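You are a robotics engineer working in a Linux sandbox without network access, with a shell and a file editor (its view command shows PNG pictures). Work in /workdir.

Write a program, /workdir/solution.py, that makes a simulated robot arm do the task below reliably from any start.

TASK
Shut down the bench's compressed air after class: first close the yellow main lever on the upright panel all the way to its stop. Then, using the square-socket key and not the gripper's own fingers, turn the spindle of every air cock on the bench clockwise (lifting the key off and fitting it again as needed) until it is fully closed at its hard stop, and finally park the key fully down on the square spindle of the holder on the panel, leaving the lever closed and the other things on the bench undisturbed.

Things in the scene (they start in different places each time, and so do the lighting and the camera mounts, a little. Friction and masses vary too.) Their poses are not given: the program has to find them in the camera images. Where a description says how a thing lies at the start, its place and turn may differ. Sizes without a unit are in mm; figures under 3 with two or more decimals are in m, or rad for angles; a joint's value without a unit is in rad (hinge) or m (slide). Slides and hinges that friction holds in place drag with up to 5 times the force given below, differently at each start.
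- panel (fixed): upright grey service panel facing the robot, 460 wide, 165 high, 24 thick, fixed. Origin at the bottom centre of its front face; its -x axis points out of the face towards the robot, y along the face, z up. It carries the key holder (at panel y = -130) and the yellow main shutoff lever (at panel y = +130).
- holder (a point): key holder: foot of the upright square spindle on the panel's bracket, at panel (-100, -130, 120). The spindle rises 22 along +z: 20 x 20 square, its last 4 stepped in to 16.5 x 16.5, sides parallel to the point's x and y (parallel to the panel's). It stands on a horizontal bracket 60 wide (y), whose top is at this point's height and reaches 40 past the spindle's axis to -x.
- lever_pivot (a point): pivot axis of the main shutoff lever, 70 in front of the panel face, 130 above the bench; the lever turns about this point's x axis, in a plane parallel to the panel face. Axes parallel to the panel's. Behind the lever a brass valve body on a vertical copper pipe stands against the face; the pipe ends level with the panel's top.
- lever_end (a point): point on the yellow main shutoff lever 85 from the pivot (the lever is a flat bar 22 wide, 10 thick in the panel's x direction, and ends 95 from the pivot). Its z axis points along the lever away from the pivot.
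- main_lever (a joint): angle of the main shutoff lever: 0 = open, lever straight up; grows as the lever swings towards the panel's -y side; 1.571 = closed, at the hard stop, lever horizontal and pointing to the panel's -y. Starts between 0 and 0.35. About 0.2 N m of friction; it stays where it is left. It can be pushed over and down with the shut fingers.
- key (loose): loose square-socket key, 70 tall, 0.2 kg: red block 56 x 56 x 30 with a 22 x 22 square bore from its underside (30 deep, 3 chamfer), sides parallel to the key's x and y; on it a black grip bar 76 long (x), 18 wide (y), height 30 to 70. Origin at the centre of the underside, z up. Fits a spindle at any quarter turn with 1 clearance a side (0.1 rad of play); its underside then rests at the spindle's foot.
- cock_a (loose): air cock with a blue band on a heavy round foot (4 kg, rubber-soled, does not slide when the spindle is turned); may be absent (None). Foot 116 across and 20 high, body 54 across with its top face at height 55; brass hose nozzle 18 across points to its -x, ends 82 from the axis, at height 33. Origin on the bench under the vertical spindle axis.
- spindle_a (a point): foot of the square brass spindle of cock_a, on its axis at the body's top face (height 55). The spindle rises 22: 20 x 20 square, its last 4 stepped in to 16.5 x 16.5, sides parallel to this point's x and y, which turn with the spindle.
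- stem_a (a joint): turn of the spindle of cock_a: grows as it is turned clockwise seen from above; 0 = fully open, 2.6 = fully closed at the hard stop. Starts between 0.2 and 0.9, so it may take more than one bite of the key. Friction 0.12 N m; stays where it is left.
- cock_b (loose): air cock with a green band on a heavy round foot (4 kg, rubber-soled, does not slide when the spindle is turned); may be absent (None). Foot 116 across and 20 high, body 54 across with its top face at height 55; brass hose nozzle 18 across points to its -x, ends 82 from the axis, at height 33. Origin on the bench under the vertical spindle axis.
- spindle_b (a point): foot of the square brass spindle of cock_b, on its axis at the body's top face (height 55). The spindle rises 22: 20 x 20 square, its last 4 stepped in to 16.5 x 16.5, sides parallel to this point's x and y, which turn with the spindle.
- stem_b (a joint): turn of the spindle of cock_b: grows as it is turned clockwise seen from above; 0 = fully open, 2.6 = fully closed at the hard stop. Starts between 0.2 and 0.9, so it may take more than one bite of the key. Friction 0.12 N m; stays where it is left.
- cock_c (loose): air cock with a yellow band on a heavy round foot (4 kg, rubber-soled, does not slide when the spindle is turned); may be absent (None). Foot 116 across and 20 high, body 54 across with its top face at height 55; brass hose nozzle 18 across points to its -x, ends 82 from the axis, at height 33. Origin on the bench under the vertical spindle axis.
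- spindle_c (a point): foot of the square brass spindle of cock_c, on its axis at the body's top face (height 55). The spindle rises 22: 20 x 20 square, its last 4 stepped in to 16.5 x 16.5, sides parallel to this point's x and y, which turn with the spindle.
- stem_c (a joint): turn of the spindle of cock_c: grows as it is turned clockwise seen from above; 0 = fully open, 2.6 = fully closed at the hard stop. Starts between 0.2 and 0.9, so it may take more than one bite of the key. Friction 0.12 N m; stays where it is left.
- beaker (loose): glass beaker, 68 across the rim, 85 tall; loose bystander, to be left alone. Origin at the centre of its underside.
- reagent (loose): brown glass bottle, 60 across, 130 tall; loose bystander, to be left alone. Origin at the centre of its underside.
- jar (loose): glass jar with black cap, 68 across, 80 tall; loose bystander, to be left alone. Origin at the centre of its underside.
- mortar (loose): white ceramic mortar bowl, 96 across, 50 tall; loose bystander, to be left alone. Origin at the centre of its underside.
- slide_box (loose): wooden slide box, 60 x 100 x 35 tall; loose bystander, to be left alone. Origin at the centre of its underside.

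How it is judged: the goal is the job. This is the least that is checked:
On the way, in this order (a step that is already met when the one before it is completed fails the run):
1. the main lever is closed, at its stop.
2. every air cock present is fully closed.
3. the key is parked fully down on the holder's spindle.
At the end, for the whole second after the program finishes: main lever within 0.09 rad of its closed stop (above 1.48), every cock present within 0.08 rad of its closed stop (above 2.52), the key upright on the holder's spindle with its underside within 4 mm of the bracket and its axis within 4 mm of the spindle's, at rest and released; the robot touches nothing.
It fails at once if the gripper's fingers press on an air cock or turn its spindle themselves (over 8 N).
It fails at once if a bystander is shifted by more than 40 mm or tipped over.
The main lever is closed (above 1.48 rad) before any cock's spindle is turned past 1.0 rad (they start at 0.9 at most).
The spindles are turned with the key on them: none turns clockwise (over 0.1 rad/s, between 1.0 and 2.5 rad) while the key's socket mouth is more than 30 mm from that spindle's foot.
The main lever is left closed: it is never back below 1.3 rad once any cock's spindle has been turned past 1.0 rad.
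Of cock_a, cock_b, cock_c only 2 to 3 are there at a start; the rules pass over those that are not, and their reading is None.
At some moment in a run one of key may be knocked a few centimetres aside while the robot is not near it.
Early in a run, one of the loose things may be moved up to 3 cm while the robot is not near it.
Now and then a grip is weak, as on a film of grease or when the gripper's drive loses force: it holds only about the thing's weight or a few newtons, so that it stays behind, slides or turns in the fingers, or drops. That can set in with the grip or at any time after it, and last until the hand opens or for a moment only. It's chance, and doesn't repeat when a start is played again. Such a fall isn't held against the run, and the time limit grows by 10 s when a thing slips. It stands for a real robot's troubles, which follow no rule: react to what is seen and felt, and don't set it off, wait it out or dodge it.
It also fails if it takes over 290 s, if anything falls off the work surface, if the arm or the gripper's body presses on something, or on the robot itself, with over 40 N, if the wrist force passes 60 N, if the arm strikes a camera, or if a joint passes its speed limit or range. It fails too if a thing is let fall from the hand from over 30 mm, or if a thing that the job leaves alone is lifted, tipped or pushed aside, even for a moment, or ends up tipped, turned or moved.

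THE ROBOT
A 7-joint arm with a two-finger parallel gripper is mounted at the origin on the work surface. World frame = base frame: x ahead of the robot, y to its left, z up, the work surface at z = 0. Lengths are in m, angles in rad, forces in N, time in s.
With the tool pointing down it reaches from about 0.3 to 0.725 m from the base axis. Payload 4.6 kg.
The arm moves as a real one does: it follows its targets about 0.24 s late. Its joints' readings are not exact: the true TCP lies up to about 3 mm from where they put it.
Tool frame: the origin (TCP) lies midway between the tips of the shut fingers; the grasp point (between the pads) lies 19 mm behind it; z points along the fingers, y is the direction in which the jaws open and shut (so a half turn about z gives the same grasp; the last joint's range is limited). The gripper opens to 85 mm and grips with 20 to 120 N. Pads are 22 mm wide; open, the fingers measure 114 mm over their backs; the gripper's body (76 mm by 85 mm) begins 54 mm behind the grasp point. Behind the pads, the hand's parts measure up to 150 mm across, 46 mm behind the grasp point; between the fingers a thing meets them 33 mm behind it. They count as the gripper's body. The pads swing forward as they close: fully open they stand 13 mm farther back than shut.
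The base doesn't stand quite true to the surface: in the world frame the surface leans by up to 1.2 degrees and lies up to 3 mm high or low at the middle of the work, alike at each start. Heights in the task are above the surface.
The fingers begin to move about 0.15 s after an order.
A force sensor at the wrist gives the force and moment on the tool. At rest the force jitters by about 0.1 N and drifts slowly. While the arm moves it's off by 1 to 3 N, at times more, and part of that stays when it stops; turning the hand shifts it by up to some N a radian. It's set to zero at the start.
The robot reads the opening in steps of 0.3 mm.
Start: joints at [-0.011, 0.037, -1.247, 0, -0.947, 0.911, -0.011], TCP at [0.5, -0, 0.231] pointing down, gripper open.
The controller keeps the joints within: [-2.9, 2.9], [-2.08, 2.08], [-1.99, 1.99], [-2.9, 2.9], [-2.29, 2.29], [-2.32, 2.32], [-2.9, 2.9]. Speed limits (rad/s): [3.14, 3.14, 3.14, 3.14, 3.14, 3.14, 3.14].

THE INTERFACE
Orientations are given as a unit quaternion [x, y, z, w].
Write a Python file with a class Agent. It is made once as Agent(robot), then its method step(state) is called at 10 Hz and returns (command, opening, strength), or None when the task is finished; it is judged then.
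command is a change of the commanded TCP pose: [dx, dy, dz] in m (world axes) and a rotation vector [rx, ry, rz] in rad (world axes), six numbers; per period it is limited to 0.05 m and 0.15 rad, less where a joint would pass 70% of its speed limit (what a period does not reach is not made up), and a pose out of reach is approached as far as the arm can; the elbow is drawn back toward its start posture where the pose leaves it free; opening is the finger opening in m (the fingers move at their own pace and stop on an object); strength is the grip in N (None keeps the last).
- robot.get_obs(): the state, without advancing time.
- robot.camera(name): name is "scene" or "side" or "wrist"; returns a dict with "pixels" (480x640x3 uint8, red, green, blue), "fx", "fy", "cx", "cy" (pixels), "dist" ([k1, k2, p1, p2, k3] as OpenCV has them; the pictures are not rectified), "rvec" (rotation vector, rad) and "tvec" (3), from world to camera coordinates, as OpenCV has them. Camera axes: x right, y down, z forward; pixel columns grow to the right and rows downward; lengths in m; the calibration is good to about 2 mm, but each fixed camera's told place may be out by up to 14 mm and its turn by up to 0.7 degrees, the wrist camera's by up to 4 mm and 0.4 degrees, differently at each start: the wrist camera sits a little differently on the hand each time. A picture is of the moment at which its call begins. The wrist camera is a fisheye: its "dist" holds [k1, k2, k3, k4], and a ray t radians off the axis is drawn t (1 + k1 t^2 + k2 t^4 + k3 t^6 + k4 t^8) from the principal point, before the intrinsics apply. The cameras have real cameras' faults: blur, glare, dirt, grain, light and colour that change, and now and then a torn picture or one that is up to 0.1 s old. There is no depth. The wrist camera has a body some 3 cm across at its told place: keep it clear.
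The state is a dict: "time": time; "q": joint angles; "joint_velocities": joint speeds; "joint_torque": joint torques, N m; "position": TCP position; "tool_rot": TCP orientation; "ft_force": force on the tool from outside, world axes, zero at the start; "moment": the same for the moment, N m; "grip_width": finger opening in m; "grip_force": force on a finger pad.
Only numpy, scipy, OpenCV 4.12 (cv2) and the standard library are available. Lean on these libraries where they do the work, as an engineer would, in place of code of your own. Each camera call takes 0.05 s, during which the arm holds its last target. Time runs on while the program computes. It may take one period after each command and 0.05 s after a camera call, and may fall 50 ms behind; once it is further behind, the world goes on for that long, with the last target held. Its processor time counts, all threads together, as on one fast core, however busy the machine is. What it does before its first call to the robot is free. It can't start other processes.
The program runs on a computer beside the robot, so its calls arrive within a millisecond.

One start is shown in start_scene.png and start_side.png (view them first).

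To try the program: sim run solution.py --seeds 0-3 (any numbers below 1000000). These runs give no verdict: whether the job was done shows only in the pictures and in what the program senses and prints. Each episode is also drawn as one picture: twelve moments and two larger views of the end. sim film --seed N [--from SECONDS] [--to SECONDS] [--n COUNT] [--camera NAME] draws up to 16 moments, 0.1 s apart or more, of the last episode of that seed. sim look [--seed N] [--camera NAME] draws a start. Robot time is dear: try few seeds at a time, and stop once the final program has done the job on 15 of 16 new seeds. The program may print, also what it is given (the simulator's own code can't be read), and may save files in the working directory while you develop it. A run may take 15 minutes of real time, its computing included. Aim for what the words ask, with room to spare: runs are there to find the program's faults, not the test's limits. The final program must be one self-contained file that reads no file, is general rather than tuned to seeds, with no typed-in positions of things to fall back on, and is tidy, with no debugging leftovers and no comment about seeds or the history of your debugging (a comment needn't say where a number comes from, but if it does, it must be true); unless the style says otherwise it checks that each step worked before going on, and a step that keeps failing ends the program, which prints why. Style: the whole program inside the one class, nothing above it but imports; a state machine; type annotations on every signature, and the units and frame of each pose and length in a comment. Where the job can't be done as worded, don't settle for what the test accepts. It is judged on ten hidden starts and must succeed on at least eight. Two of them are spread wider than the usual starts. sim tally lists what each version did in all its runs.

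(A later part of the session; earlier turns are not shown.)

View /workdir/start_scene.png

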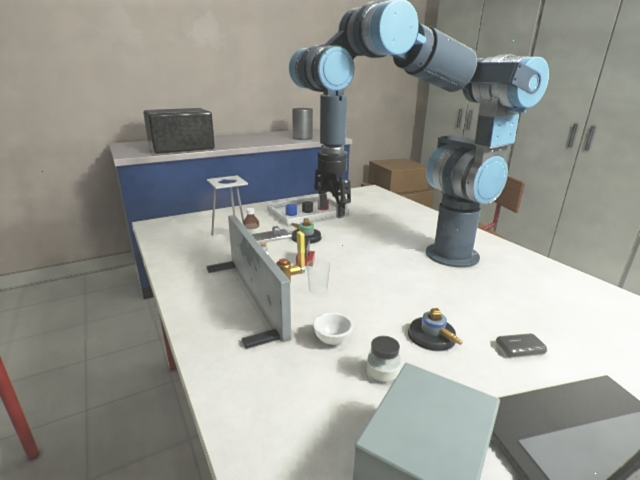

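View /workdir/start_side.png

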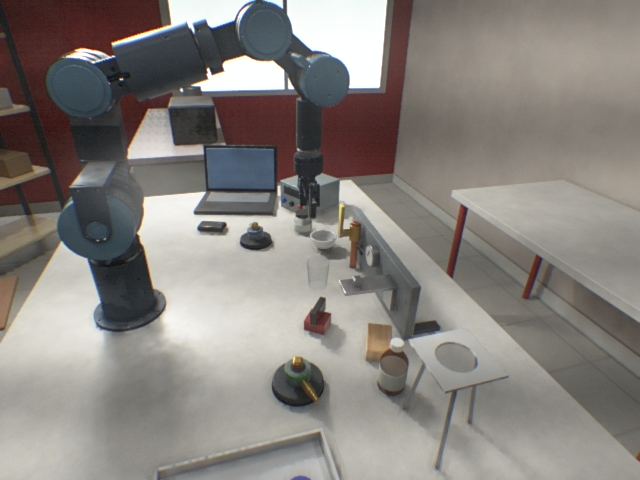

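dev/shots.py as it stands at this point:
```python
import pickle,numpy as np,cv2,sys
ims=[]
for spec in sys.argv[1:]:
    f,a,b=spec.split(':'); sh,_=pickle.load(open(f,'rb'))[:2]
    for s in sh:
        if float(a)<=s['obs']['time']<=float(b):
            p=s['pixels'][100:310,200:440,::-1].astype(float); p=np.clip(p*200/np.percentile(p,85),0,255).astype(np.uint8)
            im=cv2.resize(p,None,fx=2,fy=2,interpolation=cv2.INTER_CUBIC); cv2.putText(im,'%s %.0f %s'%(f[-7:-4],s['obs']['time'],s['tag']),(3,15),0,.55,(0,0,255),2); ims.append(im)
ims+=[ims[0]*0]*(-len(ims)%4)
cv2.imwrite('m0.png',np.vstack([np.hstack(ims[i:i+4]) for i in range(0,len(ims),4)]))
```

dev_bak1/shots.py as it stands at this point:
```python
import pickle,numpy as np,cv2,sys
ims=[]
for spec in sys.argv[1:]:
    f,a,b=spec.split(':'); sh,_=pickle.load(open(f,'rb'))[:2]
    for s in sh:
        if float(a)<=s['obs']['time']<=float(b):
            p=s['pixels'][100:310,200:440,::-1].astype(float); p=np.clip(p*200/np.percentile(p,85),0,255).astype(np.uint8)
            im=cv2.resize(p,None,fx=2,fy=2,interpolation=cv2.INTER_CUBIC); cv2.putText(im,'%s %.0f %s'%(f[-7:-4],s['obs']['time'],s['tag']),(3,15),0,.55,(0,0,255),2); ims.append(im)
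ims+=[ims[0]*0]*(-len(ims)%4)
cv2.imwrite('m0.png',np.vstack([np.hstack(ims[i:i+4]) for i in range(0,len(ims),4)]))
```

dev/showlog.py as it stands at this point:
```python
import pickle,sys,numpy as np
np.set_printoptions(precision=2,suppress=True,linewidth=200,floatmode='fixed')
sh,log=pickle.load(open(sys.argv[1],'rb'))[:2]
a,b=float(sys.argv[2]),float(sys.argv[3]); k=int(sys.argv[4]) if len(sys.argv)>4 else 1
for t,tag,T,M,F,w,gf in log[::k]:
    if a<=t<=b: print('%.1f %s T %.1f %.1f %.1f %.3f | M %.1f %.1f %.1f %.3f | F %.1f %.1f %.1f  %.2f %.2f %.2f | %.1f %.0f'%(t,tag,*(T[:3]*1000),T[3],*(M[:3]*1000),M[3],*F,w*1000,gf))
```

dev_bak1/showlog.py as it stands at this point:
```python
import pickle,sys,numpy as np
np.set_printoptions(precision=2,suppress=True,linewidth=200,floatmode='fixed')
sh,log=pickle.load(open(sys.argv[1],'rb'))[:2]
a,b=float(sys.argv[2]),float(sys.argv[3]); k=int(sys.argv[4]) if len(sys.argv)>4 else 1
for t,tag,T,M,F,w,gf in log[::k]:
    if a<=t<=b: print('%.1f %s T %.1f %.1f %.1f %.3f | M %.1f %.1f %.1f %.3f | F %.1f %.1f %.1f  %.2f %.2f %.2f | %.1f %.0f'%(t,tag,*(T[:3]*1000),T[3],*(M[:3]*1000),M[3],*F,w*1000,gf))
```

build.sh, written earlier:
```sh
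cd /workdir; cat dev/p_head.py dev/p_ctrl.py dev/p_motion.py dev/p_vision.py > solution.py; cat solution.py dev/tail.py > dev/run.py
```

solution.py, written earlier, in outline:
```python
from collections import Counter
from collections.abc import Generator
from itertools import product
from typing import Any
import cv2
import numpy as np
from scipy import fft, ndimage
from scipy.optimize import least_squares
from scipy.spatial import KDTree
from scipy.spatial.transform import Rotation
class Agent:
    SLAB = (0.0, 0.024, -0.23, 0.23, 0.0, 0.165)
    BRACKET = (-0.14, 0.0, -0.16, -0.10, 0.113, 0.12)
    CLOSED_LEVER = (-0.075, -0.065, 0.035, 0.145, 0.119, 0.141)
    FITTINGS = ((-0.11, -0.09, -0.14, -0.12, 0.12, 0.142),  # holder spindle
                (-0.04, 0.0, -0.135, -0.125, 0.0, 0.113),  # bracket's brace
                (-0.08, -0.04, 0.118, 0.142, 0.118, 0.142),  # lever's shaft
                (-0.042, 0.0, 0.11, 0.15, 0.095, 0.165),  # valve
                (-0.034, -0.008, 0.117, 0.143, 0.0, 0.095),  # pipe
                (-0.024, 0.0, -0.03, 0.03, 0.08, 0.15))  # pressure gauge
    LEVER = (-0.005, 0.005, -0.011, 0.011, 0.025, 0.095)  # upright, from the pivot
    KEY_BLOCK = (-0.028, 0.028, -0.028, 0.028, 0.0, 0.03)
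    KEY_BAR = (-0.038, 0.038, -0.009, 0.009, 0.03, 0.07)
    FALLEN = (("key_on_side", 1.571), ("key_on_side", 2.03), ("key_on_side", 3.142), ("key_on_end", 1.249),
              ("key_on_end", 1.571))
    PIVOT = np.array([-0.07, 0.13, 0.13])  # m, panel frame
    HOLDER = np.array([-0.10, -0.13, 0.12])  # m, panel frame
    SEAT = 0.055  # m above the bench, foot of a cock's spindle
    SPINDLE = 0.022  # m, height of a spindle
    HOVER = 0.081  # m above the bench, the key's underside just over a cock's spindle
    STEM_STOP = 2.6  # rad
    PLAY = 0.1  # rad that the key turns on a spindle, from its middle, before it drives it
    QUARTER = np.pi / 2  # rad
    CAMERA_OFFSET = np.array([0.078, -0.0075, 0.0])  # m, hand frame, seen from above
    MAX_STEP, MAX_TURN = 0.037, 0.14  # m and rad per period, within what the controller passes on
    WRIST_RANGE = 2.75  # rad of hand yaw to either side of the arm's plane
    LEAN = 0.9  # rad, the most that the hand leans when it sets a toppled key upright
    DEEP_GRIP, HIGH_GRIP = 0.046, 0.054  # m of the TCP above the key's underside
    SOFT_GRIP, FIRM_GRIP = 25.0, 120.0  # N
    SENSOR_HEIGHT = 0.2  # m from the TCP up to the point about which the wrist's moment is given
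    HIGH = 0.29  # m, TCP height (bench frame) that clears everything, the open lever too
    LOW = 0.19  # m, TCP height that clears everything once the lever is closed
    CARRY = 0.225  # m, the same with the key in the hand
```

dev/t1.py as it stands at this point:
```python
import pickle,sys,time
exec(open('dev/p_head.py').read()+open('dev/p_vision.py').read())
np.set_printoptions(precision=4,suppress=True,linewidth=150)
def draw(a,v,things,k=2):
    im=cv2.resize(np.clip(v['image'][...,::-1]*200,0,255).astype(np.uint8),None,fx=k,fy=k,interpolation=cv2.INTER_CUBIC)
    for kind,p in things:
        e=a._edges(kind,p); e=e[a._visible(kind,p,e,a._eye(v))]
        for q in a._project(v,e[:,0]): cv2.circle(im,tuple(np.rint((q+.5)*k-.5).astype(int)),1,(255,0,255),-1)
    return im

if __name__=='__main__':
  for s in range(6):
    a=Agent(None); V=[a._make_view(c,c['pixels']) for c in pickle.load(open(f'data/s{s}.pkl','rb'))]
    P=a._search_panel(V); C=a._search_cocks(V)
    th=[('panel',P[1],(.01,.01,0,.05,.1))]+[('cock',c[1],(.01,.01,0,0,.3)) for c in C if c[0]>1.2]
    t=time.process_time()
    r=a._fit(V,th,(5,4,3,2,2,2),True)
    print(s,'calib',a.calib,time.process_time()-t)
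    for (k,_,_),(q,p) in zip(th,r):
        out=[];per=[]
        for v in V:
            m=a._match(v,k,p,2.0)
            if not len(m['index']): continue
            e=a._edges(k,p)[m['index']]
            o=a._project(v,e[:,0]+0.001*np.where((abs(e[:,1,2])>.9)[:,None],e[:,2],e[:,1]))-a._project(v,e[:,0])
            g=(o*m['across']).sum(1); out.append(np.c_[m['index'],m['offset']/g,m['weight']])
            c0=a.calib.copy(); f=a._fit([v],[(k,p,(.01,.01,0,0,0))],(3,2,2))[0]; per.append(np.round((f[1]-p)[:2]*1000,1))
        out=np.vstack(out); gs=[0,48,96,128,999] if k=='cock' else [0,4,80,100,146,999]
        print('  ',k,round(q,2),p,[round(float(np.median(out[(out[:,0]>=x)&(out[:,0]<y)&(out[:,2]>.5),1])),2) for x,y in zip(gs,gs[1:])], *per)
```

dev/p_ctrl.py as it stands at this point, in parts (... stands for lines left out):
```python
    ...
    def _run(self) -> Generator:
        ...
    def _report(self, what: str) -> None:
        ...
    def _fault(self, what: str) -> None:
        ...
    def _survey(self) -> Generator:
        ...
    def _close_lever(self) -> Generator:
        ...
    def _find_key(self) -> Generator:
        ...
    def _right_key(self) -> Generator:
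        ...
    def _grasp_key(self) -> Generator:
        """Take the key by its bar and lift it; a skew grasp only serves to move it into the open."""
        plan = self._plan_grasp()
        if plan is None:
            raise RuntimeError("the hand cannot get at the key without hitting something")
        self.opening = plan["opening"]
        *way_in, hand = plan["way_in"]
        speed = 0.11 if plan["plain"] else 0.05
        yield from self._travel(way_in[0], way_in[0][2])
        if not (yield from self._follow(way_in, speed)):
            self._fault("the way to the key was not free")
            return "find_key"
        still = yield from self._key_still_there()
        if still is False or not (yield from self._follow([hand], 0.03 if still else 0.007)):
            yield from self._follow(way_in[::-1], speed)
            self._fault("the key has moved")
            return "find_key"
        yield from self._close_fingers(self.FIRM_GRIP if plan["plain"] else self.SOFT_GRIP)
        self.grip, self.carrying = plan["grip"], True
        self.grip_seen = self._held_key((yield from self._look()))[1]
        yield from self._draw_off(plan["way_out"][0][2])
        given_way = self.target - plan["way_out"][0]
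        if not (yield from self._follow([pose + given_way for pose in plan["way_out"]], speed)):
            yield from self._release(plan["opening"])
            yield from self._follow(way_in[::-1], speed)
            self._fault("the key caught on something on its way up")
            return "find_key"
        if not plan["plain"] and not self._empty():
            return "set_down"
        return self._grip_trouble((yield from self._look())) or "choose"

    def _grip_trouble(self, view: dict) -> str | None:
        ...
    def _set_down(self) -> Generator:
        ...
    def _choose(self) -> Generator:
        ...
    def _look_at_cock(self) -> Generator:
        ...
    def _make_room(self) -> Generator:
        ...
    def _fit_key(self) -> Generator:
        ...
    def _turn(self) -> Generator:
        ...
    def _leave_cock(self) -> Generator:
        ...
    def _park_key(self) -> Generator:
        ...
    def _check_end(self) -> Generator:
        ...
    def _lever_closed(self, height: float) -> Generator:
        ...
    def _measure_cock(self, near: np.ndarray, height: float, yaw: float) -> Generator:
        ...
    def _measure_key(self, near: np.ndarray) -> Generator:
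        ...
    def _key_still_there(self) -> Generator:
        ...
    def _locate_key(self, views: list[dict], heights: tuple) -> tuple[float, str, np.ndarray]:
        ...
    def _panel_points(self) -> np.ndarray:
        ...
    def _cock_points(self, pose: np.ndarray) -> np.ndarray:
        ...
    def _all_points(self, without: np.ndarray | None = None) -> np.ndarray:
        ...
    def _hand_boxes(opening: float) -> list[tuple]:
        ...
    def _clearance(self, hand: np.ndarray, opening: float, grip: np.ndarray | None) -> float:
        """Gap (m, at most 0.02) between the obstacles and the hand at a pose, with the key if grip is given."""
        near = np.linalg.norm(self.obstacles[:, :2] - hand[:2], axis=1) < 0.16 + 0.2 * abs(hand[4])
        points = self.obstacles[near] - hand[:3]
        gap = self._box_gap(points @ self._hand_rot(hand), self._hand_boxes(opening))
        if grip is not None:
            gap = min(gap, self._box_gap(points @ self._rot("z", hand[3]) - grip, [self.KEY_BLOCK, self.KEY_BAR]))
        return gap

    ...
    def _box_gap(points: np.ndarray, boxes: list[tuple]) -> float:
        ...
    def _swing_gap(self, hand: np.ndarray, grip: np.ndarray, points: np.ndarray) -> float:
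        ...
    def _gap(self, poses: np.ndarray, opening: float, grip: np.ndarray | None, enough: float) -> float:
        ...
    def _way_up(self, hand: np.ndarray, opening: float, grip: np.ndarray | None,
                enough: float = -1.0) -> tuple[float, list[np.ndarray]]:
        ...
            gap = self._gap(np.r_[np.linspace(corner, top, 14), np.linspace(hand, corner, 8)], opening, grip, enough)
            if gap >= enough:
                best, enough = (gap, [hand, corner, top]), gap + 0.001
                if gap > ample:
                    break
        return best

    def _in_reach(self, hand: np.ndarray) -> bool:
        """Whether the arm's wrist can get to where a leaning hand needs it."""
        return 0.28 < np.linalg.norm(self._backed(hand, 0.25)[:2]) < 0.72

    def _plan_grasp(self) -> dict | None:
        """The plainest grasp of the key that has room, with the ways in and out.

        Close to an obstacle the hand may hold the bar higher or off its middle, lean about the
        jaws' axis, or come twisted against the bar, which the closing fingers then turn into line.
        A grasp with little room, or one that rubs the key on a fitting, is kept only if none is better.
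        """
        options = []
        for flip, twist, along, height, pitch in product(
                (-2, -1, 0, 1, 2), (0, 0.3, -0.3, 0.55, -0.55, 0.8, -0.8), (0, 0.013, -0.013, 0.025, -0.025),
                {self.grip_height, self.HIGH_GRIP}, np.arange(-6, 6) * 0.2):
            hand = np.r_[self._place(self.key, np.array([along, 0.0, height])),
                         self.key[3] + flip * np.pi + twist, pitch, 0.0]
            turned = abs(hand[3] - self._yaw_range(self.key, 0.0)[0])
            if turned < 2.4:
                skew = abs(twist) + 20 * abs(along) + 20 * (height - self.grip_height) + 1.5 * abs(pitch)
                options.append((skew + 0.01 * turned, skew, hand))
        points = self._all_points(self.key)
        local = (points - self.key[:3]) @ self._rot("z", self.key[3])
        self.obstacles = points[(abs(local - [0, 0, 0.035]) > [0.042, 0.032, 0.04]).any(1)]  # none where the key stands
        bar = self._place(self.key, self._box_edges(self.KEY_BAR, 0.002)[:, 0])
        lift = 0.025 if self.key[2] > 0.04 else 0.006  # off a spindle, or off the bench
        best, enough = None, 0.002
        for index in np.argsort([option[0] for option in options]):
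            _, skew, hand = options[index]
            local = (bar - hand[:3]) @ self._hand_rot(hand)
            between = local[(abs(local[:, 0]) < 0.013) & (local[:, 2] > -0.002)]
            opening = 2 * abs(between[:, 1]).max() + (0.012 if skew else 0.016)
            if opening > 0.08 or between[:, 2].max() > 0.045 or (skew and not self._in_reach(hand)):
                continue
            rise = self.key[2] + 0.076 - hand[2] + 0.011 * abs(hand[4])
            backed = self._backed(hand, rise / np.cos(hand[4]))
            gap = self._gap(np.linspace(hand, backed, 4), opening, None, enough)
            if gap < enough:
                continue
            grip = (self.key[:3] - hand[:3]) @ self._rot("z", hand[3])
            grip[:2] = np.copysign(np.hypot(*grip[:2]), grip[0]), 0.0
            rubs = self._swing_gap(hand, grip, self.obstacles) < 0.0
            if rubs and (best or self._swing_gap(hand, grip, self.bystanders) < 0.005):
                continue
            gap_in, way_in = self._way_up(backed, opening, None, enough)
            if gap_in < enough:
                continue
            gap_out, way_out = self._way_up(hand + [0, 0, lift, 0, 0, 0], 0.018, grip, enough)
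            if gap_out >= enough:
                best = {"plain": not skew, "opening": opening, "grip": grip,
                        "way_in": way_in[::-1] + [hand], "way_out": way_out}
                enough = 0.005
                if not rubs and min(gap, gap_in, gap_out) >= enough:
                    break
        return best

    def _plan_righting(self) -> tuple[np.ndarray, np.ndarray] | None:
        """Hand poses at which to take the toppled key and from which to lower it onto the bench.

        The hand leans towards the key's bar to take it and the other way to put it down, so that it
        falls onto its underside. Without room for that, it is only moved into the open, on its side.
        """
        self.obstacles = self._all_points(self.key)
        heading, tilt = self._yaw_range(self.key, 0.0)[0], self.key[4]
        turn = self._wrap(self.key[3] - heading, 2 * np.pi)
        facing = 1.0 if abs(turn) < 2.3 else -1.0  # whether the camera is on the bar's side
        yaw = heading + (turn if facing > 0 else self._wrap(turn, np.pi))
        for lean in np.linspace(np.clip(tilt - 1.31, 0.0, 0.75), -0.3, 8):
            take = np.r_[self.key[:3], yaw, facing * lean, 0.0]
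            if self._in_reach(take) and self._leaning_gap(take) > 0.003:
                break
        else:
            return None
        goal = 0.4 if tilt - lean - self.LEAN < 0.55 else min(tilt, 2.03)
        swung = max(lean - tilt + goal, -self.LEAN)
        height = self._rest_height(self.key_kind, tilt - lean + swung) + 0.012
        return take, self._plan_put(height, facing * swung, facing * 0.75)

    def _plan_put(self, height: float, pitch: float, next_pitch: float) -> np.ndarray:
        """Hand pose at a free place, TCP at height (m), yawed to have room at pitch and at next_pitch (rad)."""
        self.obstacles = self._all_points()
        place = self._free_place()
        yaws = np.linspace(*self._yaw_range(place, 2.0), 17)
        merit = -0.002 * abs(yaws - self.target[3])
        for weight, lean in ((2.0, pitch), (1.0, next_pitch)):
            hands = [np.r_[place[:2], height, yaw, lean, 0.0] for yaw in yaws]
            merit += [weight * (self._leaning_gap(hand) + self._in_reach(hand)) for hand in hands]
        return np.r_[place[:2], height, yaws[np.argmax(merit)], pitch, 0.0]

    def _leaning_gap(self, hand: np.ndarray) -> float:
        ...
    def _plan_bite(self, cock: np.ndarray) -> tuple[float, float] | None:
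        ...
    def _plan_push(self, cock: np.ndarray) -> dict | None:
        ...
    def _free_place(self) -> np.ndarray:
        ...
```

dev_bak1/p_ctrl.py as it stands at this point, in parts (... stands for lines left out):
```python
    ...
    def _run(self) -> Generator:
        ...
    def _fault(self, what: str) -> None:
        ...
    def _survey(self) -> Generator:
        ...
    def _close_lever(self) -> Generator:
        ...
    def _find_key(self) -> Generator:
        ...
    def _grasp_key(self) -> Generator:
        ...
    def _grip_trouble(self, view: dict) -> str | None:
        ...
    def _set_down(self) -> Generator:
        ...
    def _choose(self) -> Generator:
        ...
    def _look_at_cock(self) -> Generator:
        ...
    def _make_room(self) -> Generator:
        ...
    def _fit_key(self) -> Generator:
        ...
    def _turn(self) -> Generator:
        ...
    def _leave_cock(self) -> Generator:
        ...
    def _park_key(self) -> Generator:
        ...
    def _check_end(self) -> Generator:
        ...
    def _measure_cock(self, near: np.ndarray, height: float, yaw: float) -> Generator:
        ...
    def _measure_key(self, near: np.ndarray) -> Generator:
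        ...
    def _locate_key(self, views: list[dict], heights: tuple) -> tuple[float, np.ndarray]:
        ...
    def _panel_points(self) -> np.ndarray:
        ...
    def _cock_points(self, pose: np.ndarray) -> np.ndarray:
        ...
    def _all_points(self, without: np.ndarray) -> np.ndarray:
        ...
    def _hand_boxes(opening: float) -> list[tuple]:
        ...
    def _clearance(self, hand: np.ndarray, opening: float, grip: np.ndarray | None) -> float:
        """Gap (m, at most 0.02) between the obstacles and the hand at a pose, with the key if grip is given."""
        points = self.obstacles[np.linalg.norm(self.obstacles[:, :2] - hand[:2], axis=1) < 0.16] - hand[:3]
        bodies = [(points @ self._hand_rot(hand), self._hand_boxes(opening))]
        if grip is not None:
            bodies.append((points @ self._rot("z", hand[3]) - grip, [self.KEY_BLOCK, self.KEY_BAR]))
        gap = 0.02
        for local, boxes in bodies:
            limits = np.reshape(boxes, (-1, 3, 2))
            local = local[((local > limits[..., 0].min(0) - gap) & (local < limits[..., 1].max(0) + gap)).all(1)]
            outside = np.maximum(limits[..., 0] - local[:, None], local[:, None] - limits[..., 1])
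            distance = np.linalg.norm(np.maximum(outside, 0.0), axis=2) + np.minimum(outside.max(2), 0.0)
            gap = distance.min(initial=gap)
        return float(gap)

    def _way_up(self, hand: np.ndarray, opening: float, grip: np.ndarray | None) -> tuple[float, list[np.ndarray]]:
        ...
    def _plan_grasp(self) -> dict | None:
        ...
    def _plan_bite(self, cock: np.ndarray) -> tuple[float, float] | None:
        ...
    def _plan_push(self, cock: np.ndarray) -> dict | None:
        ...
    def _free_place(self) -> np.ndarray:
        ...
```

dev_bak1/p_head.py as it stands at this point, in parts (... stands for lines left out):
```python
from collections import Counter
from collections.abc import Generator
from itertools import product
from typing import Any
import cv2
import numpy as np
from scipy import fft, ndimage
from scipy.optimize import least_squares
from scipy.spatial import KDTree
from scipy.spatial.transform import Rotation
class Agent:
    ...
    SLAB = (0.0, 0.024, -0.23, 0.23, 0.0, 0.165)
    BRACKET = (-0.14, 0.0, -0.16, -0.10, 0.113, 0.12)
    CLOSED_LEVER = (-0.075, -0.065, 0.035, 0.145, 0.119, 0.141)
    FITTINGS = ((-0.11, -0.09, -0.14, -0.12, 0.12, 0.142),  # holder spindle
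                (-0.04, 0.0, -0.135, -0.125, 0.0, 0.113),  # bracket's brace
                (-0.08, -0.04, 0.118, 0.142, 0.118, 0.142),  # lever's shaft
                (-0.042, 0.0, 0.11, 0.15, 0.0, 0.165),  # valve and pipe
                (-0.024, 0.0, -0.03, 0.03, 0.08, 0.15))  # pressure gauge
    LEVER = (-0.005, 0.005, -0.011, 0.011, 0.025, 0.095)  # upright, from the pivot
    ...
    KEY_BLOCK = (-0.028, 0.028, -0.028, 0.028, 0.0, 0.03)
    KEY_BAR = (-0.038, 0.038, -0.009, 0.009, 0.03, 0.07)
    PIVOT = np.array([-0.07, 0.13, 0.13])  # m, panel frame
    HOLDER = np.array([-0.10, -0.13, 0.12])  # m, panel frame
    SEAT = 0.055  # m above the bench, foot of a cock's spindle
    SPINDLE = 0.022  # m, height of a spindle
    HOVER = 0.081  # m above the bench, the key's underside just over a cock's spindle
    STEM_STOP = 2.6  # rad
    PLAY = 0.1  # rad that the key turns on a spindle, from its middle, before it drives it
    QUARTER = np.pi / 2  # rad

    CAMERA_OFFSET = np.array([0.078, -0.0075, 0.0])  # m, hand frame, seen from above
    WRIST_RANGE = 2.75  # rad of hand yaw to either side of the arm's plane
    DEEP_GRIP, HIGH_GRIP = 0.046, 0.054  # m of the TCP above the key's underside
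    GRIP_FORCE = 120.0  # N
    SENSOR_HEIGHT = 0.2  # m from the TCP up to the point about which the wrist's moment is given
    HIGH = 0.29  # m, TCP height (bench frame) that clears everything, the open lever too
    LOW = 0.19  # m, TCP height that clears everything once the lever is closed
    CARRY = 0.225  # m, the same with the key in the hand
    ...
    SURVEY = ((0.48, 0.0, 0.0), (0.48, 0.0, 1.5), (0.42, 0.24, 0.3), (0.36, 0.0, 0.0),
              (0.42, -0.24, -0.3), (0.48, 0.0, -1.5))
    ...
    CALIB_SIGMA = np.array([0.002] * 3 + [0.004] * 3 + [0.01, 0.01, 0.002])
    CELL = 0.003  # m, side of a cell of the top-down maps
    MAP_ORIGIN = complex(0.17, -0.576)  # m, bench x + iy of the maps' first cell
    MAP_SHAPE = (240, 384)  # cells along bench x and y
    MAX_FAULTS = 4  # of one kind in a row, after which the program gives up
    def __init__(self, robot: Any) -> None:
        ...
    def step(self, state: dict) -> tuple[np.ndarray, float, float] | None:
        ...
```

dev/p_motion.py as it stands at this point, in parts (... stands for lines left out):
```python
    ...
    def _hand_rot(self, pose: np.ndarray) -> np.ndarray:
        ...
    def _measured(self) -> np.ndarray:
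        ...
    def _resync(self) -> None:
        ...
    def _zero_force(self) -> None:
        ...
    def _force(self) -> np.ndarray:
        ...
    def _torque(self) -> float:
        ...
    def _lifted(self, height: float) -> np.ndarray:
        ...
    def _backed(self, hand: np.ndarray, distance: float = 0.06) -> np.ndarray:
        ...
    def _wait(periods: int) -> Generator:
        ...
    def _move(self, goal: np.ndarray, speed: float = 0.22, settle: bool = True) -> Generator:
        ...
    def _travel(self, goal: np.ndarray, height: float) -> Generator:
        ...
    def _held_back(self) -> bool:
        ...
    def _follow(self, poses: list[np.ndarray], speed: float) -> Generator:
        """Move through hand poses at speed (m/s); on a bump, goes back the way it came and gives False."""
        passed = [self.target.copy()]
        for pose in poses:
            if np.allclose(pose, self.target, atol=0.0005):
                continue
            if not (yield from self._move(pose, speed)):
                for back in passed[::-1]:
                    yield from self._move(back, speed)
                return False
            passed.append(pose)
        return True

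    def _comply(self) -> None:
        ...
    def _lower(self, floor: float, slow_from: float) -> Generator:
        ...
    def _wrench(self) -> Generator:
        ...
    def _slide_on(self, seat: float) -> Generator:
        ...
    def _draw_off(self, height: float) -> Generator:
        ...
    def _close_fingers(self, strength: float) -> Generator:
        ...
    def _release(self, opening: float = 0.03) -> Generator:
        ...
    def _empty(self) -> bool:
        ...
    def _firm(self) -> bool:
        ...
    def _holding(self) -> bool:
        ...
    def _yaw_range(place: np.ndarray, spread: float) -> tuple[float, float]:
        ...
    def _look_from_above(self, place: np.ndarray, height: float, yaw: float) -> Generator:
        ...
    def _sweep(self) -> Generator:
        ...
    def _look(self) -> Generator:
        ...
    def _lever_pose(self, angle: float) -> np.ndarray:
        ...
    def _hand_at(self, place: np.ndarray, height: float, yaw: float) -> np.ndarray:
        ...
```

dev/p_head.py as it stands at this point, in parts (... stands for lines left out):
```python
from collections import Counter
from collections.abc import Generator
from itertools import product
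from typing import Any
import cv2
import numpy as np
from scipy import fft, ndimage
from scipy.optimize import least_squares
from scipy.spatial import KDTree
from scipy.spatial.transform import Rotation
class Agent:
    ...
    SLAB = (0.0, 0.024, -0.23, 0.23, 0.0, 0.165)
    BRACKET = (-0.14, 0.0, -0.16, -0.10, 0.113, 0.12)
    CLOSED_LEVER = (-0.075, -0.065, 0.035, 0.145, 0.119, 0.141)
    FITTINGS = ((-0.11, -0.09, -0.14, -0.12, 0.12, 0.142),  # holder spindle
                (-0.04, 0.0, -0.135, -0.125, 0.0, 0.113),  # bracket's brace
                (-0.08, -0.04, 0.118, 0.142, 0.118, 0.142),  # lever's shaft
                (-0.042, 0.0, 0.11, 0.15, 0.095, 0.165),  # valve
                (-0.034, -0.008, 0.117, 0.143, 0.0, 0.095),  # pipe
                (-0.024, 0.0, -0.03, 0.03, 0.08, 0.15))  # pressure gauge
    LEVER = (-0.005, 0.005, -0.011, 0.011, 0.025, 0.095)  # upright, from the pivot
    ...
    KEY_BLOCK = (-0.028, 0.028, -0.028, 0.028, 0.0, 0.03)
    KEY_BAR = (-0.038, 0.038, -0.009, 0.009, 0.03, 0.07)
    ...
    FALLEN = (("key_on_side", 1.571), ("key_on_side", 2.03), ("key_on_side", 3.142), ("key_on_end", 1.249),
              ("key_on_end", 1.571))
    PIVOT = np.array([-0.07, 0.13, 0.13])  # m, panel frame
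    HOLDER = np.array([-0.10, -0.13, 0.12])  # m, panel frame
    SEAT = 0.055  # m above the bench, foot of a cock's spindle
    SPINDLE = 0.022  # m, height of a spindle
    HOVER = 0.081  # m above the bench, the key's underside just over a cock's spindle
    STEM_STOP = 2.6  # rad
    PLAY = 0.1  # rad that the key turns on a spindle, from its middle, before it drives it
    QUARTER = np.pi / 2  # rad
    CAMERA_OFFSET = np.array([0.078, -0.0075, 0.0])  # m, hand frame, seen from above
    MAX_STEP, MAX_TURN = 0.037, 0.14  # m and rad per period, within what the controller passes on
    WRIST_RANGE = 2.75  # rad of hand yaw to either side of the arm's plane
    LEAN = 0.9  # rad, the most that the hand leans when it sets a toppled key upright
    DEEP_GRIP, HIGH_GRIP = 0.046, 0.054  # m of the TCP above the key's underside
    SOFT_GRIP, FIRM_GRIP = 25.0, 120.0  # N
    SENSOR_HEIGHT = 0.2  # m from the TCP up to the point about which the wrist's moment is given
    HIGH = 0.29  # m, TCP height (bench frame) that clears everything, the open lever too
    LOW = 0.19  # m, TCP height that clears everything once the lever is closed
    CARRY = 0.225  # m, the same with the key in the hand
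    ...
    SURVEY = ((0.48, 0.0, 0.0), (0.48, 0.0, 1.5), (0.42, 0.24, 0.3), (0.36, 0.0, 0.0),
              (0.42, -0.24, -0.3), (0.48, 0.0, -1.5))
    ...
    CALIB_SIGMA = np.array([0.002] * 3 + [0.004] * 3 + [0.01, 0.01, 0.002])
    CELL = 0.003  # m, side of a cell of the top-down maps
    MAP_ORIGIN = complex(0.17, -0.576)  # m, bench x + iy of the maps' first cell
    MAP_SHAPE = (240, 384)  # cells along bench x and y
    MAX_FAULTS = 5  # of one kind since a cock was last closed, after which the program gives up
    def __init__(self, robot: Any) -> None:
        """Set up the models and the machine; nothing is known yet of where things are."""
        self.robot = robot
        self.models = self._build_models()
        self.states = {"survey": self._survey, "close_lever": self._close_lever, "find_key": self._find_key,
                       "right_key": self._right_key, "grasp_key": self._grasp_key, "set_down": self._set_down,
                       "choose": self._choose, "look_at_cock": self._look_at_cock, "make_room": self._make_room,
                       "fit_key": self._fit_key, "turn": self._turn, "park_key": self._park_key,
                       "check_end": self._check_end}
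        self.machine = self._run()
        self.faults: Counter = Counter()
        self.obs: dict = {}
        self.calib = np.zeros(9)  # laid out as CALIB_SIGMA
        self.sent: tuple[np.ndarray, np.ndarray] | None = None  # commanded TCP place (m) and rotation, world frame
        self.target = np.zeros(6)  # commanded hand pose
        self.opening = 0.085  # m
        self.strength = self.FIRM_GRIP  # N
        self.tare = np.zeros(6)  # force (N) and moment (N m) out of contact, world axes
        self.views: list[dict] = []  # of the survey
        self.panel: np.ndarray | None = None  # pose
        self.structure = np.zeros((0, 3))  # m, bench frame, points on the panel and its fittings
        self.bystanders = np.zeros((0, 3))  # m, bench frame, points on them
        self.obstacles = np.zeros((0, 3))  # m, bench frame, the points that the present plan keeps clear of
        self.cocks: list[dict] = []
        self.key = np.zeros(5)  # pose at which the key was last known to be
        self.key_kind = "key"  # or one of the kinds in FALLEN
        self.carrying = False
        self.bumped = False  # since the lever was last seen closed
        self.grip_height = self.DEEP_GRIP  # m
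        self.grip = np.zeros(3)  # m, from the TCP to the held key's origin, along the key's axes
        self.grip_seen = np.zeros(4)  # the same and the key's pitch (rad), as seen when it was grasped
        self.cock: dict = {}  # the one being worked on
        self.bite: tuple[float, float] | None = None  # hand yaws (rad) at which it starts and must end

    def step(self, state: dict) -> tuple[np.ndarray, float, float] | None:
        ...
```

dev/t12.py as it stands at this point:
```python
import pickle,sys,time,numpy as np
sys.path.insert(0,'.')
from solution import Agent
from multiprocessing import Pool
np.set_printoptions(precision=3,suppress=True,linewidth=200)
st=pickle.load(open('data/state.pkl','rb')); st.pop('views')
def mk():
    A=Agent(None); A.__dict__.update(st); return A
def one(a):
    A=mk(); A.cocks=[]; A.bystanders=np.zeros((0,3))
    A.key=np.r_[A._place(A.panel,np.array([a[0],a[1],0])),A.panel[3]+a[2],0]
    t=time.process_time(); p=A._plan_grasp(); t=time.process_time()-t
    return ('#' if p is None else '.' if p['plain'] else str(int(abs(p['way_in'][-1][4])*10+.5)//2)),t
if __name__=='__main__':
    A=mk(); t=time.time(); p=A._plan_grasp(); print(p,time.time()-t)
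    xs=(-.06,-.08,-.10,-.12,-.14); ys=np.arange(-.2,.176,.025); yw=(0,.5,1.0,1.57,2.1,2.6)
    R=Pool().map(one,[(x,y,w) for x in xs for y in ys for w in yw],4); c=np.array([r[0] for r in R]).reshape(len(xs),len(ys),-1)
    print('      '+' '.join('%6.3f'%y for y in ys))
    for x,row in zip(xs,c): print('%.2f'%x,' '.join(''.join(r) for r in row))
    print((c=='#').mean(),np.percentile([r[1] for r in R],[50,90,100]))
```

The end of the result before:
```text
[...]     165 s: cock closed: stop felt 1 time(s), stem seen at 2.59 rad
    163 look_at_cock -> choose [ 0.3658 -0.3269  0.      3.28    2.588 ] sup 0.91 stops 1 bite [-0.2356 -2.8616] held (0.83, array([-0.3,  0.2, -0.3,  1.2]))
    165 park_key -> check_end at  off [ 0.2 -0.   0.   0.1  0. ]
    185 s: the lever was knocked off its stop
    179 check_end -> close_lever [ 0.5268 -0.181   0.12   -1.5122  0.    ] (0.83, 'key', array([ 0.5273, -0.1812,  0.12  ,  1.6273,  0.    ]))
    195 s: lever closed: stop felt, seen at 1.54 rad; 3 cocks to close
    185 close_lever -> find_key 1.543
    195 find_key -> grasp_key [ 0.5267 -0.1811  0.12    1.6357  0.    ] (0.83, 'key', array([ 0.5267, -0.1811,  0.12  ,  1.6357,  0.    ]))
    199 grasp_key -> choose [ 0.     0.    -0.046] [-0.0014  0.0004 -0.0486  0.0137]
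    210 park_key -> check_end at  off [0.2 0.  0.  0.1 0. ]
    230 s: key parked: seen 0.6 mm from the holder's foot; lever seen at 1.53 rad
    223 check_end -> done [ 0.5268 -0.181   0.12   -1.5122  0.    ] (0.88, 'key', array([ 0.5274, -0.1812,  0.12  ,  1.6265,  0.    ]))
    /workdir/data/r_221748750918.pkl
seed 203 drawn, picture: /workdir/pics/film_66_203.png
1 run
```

```bash
cd /workdir && python3 dev/shots.py data/r_221748750918.pkl:28:35 data/r_221748750918.pkl:60:72 data/r_221748750918.pkl:88:91 data/r_221748750918.pkl:184:196; python3 dev/showlog.py data/r_221748750918.pkl 48 63 4; python3 - <<'E'
import pickle,sys,numpy as np
sys.path.insert(0,'/workdir')
from solution import Agent
sh,log=pickle.load(open('/workdir/data/r_221748750918.pkl','rb'))
for s in sh:
    if s['tag'] in('close_lever','check_end'):
        A=Agent(None); A.calib=s['calib']; A.panel=s['panel'].copy(); v=A._make_view(s,s['pixels']); a=A._lever_angle([v],A.panel); A.panel[4]=a
        print(round(s['obs']['time']),s['tag'],a,A._fit([v], [("panel", A.panel, (0, 0, 0, 0, 0.1))], (3, 2))[0][1][4])
e=[(np.linalg.norm(l[2][:3]-l[3][:3]),l[0]) for l in log]
E
```

View /workdir/m0.png

```text
48.1 grasp_key T 528.3 36.2 70.1 0.231 | M 537.3 36.4 81.1 0.231 | F 0.3 0.1 -0.1  -0.11 0.47 -0.03 | 60.3 0
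48.5 grasp_key T 531.2 36.8 67.2 0.231 | M 540.2 37.1 78.2 0.231 | F 0.2 0.6 -0.4  -0.12 0.45 -0.02 | 60.3 0
48.9 grasp_key T 534.0 37.5 64.4 0.231 | M 543.1 37.7 75.3 0.231 | F 0.1 0.2 -0.1  -0.13 0.45 -0.01 | 60.3 0
49.3 grasp_key T 536.7 38.1 61.7 0.231 | M 545.9 38.4 72.5 0.231 | F 0.3 0.5 -0.2  -0.11 0.47 -0.02 | 60.3 0
49.7 grasp_key T 539.1 38.7 59.3 0.231 | M 548.5 39.0 69.9 0.231 | F 0.4 0.1 -0.6  -0.12 0.44 0.00 | 60.3 0
50.1 grasp_key T 541.1 39.2 57.3 0.231 | M 550.9 39.6 67.6 0.231 | F 0.2 0.5 -0.3  -0.12 0.47 -0.03 | 60.3 0
50.5 grasp_key T 542.7 39.6 55.7 0.231 | M 552.8 40.0 65.6 0.231 | F 0.3 0.4 -0.3  -0.14 0.47 -0.01 | 60.3 0
50.9 grasp_key T 543.8 39.8 54.6 0.231 | M 554.3 40.4 64.1 0.231 | F 0.2 0.3 -0.4  -0.13 0.46 -0.03 | 60.3 0
51.3 grasp_key T 544.4 39.9 54.1 0.231 | M 555.3 40.6 63.1 0.231 | F 0.3 0.3 -0.2  -0.12 0.46 -0.02 | 60.3 0
51.7 grasp_key T 544.4 40.0 54.0 0.231 | M 555.8 40.7 62.7 0.231 | F 0.2 0.3 -0.6  -0.12 0.47 -0.02 | 60.3 0
52.1 grasp_key T 544.4 40.0 54.0 0.231 | M 555.8 40.7 62.6 0.231 | F 0.3 0.5 -0.5  -0.12 0.46 -0.02 | 60.3 0
52.5 grasp_key T 544.0 39.9 54.0 0.231 | M 555.8 40.8 62.7 0.232 | F -15.7 -3.5 14.8  -0.21 0.68 0.37 | 44.3 21
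52.9 grasp_key T 542.5 39.4 56.0 0.231 | M 555.5 40.8 62.9 0.234 | F -10.5 -3.4 8.3  -0.40 0.79 0.19 | 44.0 21
53.3 grasp_key T 541.0 38.8 57.0 0.231 | M 552.9 40.5 63.8 0.232 | F -10.8 -4.7 -0.4  -0.76 1.97 -0.05 | 39.8 21
53.7 grasp_key T 539.7 37.9 57.0 0.231 | M 552.1 38.7 64.7 0.233 | F -16.0 -10.7 1.4  -1.50 2.47 -0.74 | 35.2 21
54.3 grasp_key T 539.0 37.5 60.0 0.221 | M 550.8 38.3 65.2 0.229 | F -12.2 -8.2 -2.8  -1.34 2.50 -0.51 | 32.6 21
54.7 grasp_key T 538.7 37.2 60.2 0.221 | M 549.7 38.3 67.0 0.222 | F -16.7 -9.3 -2.0  -1.48 3.01 -0.49 | 31.0 22
55.1 grasp_key T 531.7 29.3 64.2 0.221 | M 549.3 36.8 68.8 0.221 | F -9.6 -4.2 -2.6  -0.81 2.21 -0.07 | 29.0 22
55.5 grasp_key T 517.5 13.4 72.2 0.221 | M 541.2 27.5 74.5 0.221 | F 0.9 0.1 -3.3  -0.21 0.85 -0.03 | 17.3 26
55.9 grasp_key T 500.7 -5.6 81.8 0.221 | M 528.6 10.2 84.7 0.222 | F 0.1 0.3 -2.8  -0.18 0.86 -0.01 | 17.3 26
56.3 grasp_key T 486.5 -21.5 89.8 0.221 | M 515.0 -8.6 96.1 0.221 | F 0.1 0.0 -3.4  -0.20 0.83 -0.02 | 17.3 26
56.7 grasp_key T 479.5 -29.4 93.8 0.221 | M 504.1 -23.6 104.7 0.221 | F 0.1 0.2 -2.5  -0.21 0.84 0.00 | 17.3 26
57.1 grasp_key T 479.2 -29.8 94.0 0.221 | M 499.5 -29.8 108.2 0.220 | F 0.4 0.3 -2.8  -0.21 0.84 -0.03 | 17.3 26
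57.5 grasp_key T 479.2 -29.8 94.4 0.221 | M 499.1 -30.3 108.5 0.220 | F 0.5 0.3 -2.9  -0.20 0.86 -0.02 | 17.3 26
57.9 grasp_key T 479.2 -29.8 103.4 0.221 | M 498.6 -30.4 109.7 0.219 | F 0.3 0.7 -2.8  -0.23 0.85 -0.02 | 17.3 26
58.3 grasp_key T 479.2 -29.8 122.7 0.221 | M 498.8 -30.3 120.8 0.221 | F 0.5 -1.3 -6.7  -0.60 1.59 -0.24 | 17.3 26
58.7 grasp_key T 479.2 -29.8 148.9 0.221 | M 499.0 -29.9 141.8 0.221 | F 0.9 0.2 -8.1  -0.44 1.65 -0.02 | 17.3 26
59.1 grasp_key T 479.2 -29.8 177.0 0.221 | M 499.2 -30.1 168.7 0.221 | F -0.6 -0.7 -3.6  -0.34 1.08 -0.11 | 17.3 26
59.5 grasp_key T 479.2 -29.8 201.9 0.221 | M 499.2 -30.1 196.2 0.221 | F 0.5 -0.2 -3.6  -0.31 0.86 -0.11 | 17.3 26
59.9 grasp_key T 479.2 -29.8 218.9 0.221 | M 499.1 -29.5 219.8 0.222 | F -0.7 0.6 -3.1  -0.21 0.82 -0.01 | 17.3 26
60.3 grasp_key T 479.2 -29.8 225.0 0.221 | M 499.2 -29.5 235.2 0.223 | F 0.5 0.4 -3.4  -0.21 0.83 -0.01 | 17.3 26
60.7 grasp_key T 479.2 -29.8 225.0 0.221 | M 499.4 -29.9 240.1 0.223 | F 0.3 0.0 -3.3  -0.21 0.82 -0.02 | 17.3 26
61.3 set_down T 471.9 -21.0 225.0 0.198 | M 499.0 -30.4 239.4 0.221 | F 0.6 0.4 -3.0  -0.19 0.83 -0.00 | 17.3 26
61.7 set_down T 419.9 41.5 225.0 0.033 | M 483.1 -8.3 238.6 0.166 | F 0.4 -0.5 -3.0  -0.18 0.80 -0.04 | 17.3 26
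62.1 set_down T 346.3 129.8 225.0 -0.201 | M 431.0 37.8 218.4 0.057 | F 0.1 0.2 -2.4  -0.06 0.82 -0.02 | 17.3 26
62.5 set_down T 294.3 192.2 225.0 -0.366 | M 380.1 86.8 204.5 -0.071 | F 0.1 1.6 -4.1  0.07 0.81 -0.02 | 17.3 26
62.9 set_down T 287.0 201.0 225.0 -0.389 | M 343.0 135.7 208.7 -0.197 | F -0.3 1.0 -3.2  0.17 0.78 0.00 | 17.3 26
29 close_lever 1.5200000000000002 1.5442727821475626
180 check_end -0.1 -0.1
182 check_end -0.1 -0.1
185 check_end 0.9200000000000003 0.9984920246181584
195 close_lever 1.5400000000000003 1.5429225802934252
225 check_end -0.1 -0.1
226 check_end -0.1 -0.1
230 check_end 1.5200000000000002 1.5345882157906676
```

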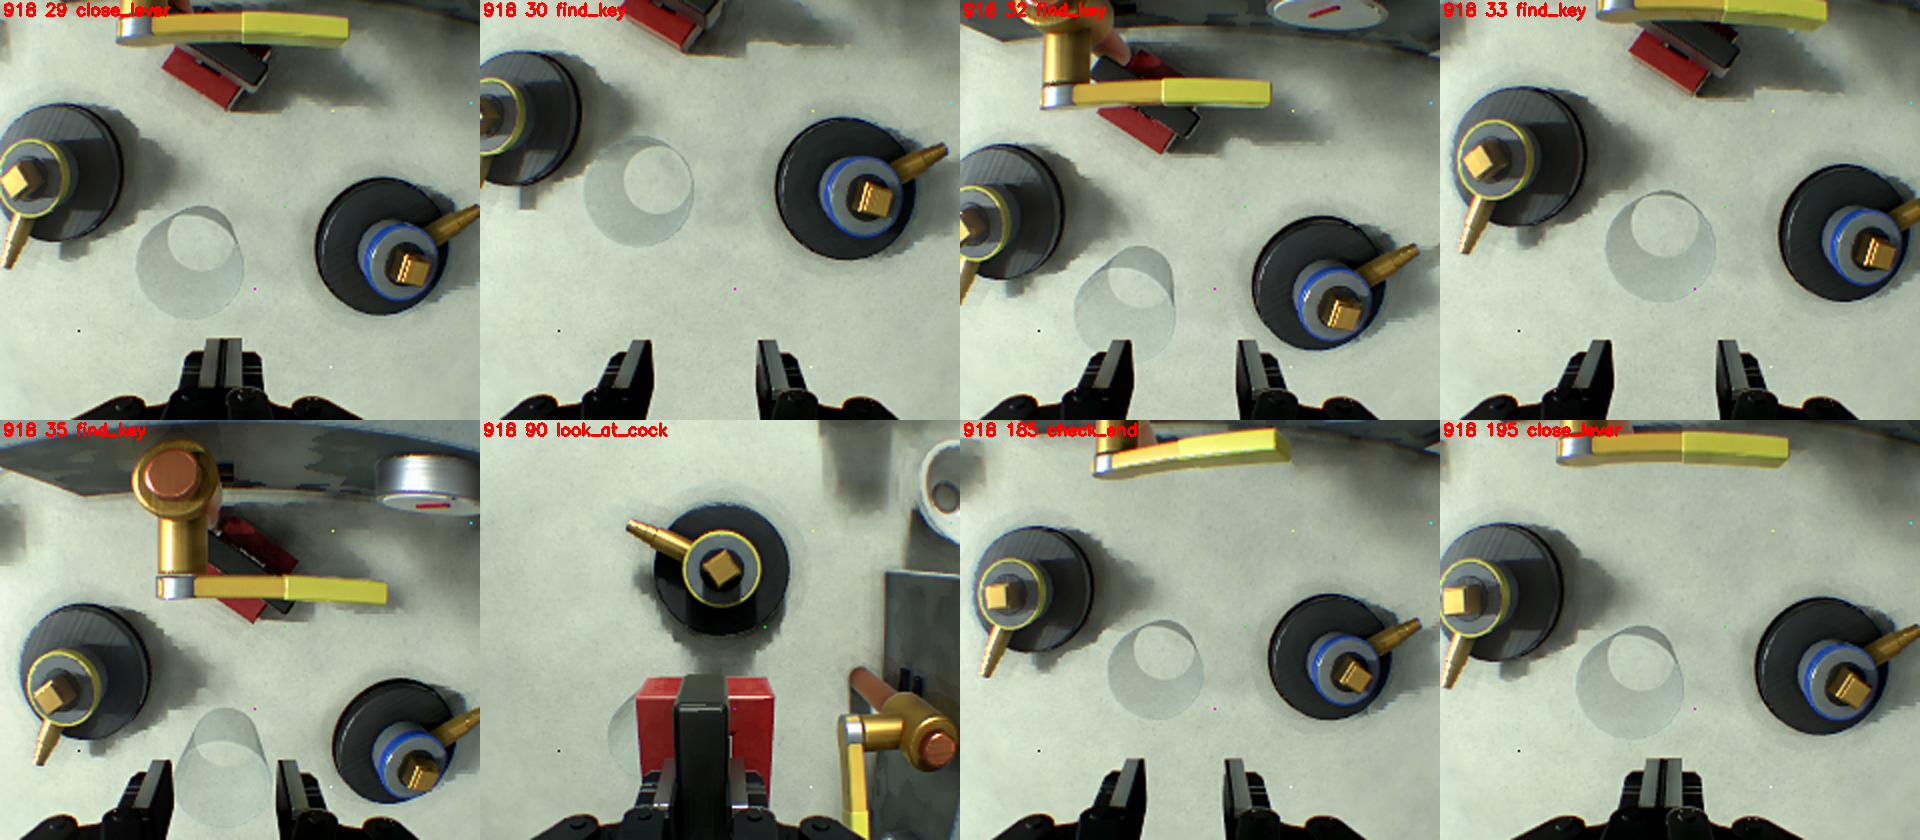

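```bash
cd /workdir && python3 - <<'E'
import pickle,glob,os,numpy as np
from scipy.spatial.transform import Rotation as R
from scipy.optimize import least_squares
np.set_printoptions(precision=3,suppress=True,linewidth=200)
Q=[];P=[];O=[]
for f in sorted(glob.glob('data/r_*.pkl'),key=os.path.getmtime)[-14:]:
    sh=pickle.load(open(f,'rb'))[0]
    for s in sh:
        o=s['obs']; Q.append(o['q']); P.append(o['position']); O.append(R.from_quat(o['tool_rot']).as_matrix())
        if abs(s['hand'][4])>.1: print(f[-10:],round(o['time']),s['hand'],np.array(o['q']))
Q,P,O=map(np.array,(Q,P,O))
def fk(q,L,sg):
    r=np.eye(3);p=np.array([0,0,L[0]])
    for ax,a,l in zip('zyyzyyz',q*sg,[0,L[1],L[2],0,L[3],L[4],0]):
        r=r@R.from_euler(ax,a).as_matrix(); p=p+r[:,2]*l
    return p,r
for s4 in(1,-1):
    sg=np.array([1,1,-1,s4,-1,1,1])
    r=least_squares(lambda L:np.concatenate([fk(q,L,sg)[0]-p for q,p in zip(Q[::3],P[::3])]),[.25,.35,.35,.15,.3]); print(s4,r.x,np.abs(r.fun).max())
print(Q.min(0),Q.max(0))
E
```

```text
987238.pkl 45 [ 0.535 -0.11   0.078 -0.076 -0.201 -0.   ] [-0.236 -0.035 -1.666  0.028 -0.831  0.483 -0.165]
987238.pkl 51 [ 0.535 -0.11   0.046 -0.076 -0.201 -0.   ] [-0.236 -0.009 -1.712  0.029 -0.798  0.442 -0.167]
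516912.pkl 45 [ 0.535 -0.11   0.078 -0.076 -0.201 -0.   ] [-0.236 -0.035 -1.666  0.028 -0.831  0.483 -0.165]
516912.pkl 52 [ 0.534 -0.11   0.049 -0.076 -0.2    0.   ] [-0.236 -0.012 -1.709  0.029 -0.8    0.447 -0.167]
889233.pkl 45 [ 0.514  0.024  0.083  0.228 -0.6    0.   ] [-0.214 -0.319 -1.986  0.297 -1.462 -0.519 -0.554]
889233.pkl 54 [ 0.532  0.028  0.047  0.232 -0.593 -0.   ] [-0.195 -0.202 -1.978  0.308 -1.391 -0.551 -0.574]
996830.pkl 41 [ 0.509  0.025  0.078  0.804 -0.2   -0.   ] [-0.108 -0.069 -1.694  0.158 -0.879  0.517 -0.93 ]
996830.pkl 56 [ 0.508  0.058  0.078  0.803 -0.2   -0.   ] [-0.034 -0.077 -1.702  0.149 -0.877  0.507 -0.856]
996830.pkl 60 [ 0.512  0.063  0.049  0.803 -0.2    0.   ] [-0.023 -0.038 -1.733  0.15  -0.842  0.474 -0.855]
784369.pkl 43 [ 0.532 -0.109  0.08  -0.077 -0.4    0.   ] [-0.28  -0.279 -1.922  0.084 -0.864  0.244 -0.226]
784369.pkl 51 [ 0.546 -0.11   0.049 -0.077 -0.4    0.   ] [-0.272 -0.196 -1.925  0.084 -0.815  0.206 -0.226]
750918.pkl 45 [ 0.525  0.033  0.093  0.231 -0.78  -0.   ] [-0.428  0.12  -1.991  0.92  -2.286 -1.722 -1.345]
750918.pkl 54 [ 0.552  0.038  0.065  0.233 -0.779 -0.004] [-0.432  0.217 -1.979  1.035 -2.152 -1.634 -1.484]
1 [0.296 0.277 0.396 0.14  0.368] 0.008437441345171465
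-1 [-0.078  0.305  0.456  0.066  0.086] 0.2790665411049081
[-1.075 -0.593 -1.991 -0.009 -2.286 -1.722 -1.546] [ 1.067  0.559 -0.599  1.035 -0.642  1.343  1.493]
```

```bash
cd /workdir && python3 - <<'E'
def sub(f,a,b,n=1):
    s=open(f).read(); assert s.count(a)>=1,(f,a); open(f,'w').write(s.replace(a,b) if n==0 else s.replace(a,b,n))
c='dev/p_ctrl.py'; m='dev/p_motion.py'; h='dev/p_head.py'
sub(c,'''    def _in_reach(self, hand: np.ndarray) -> bool:
        """Whether the arm's wrist can get to where a leaning hand needs it."""
        return 0.28 < np.linalg.norm(self._backed(hand, 0.25)[:2]) < 0.72

''','')
sub(c,'''        near = np.linalg.norm(self.obstacles[:, :2] - hand[:2], axis=1) < 0.16 + 0.2 * abs(hand[4])
''','''        rot = self._hand_rot(hand)
        stretch = np.linalg.norm(hand[:3] + self.HAND_LENGTH * rot[:, 2] - [0.0, 0.0, self.SHOULDER])
        if abs(hand[4]) > 0.02 and not self.STRETCH[0] < stretch < self.STRETCH[1]:
            return -0.5
        near = np.linalg.norm(self.obstacles[:, :2] - hand[:2], axis=1) < 0.16 + 0.2 * abs(hand[4])
''')
sub(c,'self._box_gap(points @ self._hand_rot(hand), self._hand_boxes','self._box_gap(points @ rot, self._hand_boxes')
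sub(c,'''at a pose, with the key if grip is given."""''','''at a pose, with the key if grip is given.

        A leaning pose that the arm cannot reach counts as deep inside an obstacle.
        """''')
sub(c,''' or (skew and not self._in_reach(hand)):''',':')
sub(c,'if self._in_reach(take) and self._leaning_gap','if self._leaning_gap')
sub(c,'''            hands = [np.r_[place[:2], height, yaw, lean, 0.0] for yaw in yaws]
            merit += [weight * (self._leaning_gap(hand) + self._in_reach(hand)) for hand in hands]
''','''            merit += [weight * self._leaning_gap(np.r_[place[:2], height, yaw, lean, 0.0]) for yaw in yaws]
''')
sub(h,'''    WRIST_RANGE =''','''    SHOULDER = 0.296  # m above the bench
    HAND_LENGTH = 0.368  # m from the TCP to the wrist's last bending joint
    STRETCH = (0.3, 0.78)  # m, least and most distance of that joint from the shoulder
    WRIST_RANGE =''')
sub(m,'''            if not (yield from self._move(pose, speed)):
                for back''','''            if not (yield from self._move(pose, speed)) or self._held_back():
                if self._held_back():
                    self._resync()
                for back''')
sub(m,'on a bump, goes back the way it came and gives False.','if held up, goes back the way it came and gives False.')
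sub(h,'self.bumped = False  # since the lever was last seen closed','self.lever_in_doubt = False  # after a bump or a tight grasp, until it is seen again')
for f in (c,m): sub(f,'self.bumped','self.lever_in_doubt',0)
sub(c,'''        speed = 0.11 if plan["plain"] else 0.05
''','''        speed = 0.11 if plan["plain"] else 0.05
        self.lever_in_doubt |= not plan["plain"]
''')
E
sh dev/build.sh;  awk 'length>120{print FILENAME":"FNR": "$0}' dev/p_*.py; export OMP_NUM_THREADS=1 OPENBLAS_NUM_THREADS=1; python3 - <<'E'
exec(open('/workdir/dev/t12.py').read().split("if __name__")[0])
A=mk(); A.structure=A._panel_points(); t=time.time(); print(A._plan_grasp(),time.time()-t)
A.target=np.array([.5,0,.2,.2,-.6,0]); A.views=pickle.load(open('data/state.pkl','rb'))['views']; print(A._plan_put(.056,-.6,0),A._plan_put(.056,0,0),A._plan_put(.037,-.9,.75))
E
```

```text
{'plain': False, 'opening': np.float64(0.04319197913163656), 'grip': array([ 0.025,  0.   , -0.046]), 'way_in': [array([ 0.514,  0.024,  0.225,  0.232, -0.6  ,  0.   ]), array([ 0.514,  0.024,  0.083,  0.232, -0.6  ,  0.   ]), array([ 0.514,  0.024,  0.083,  0.232, -0.6  ,  0.   ]), array([ 0.538,  0.03 ,  0.046,  0.232, -0.6  ,  0.   ])], 'way_out': [array([ 0.538,  0.03 ,  0.052,  0.232, -0.6  ,  0.   ]), array([ 0.479, -0.038,  0.086,  0.232, -0.6  ,  0.   ]), array([ 0.479, -0.038,  0.225,  0.232, -0.6  ,  0.   ])]} 3.1901984214782715
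[ 0.287  0.201  0.056 -0.389 -0.6    0.   ] [0.287 0.201 0.056 0.111 0.    0.   ] [ 0.287  0.201  0.037  1.611 -0.9    0.   ]
```

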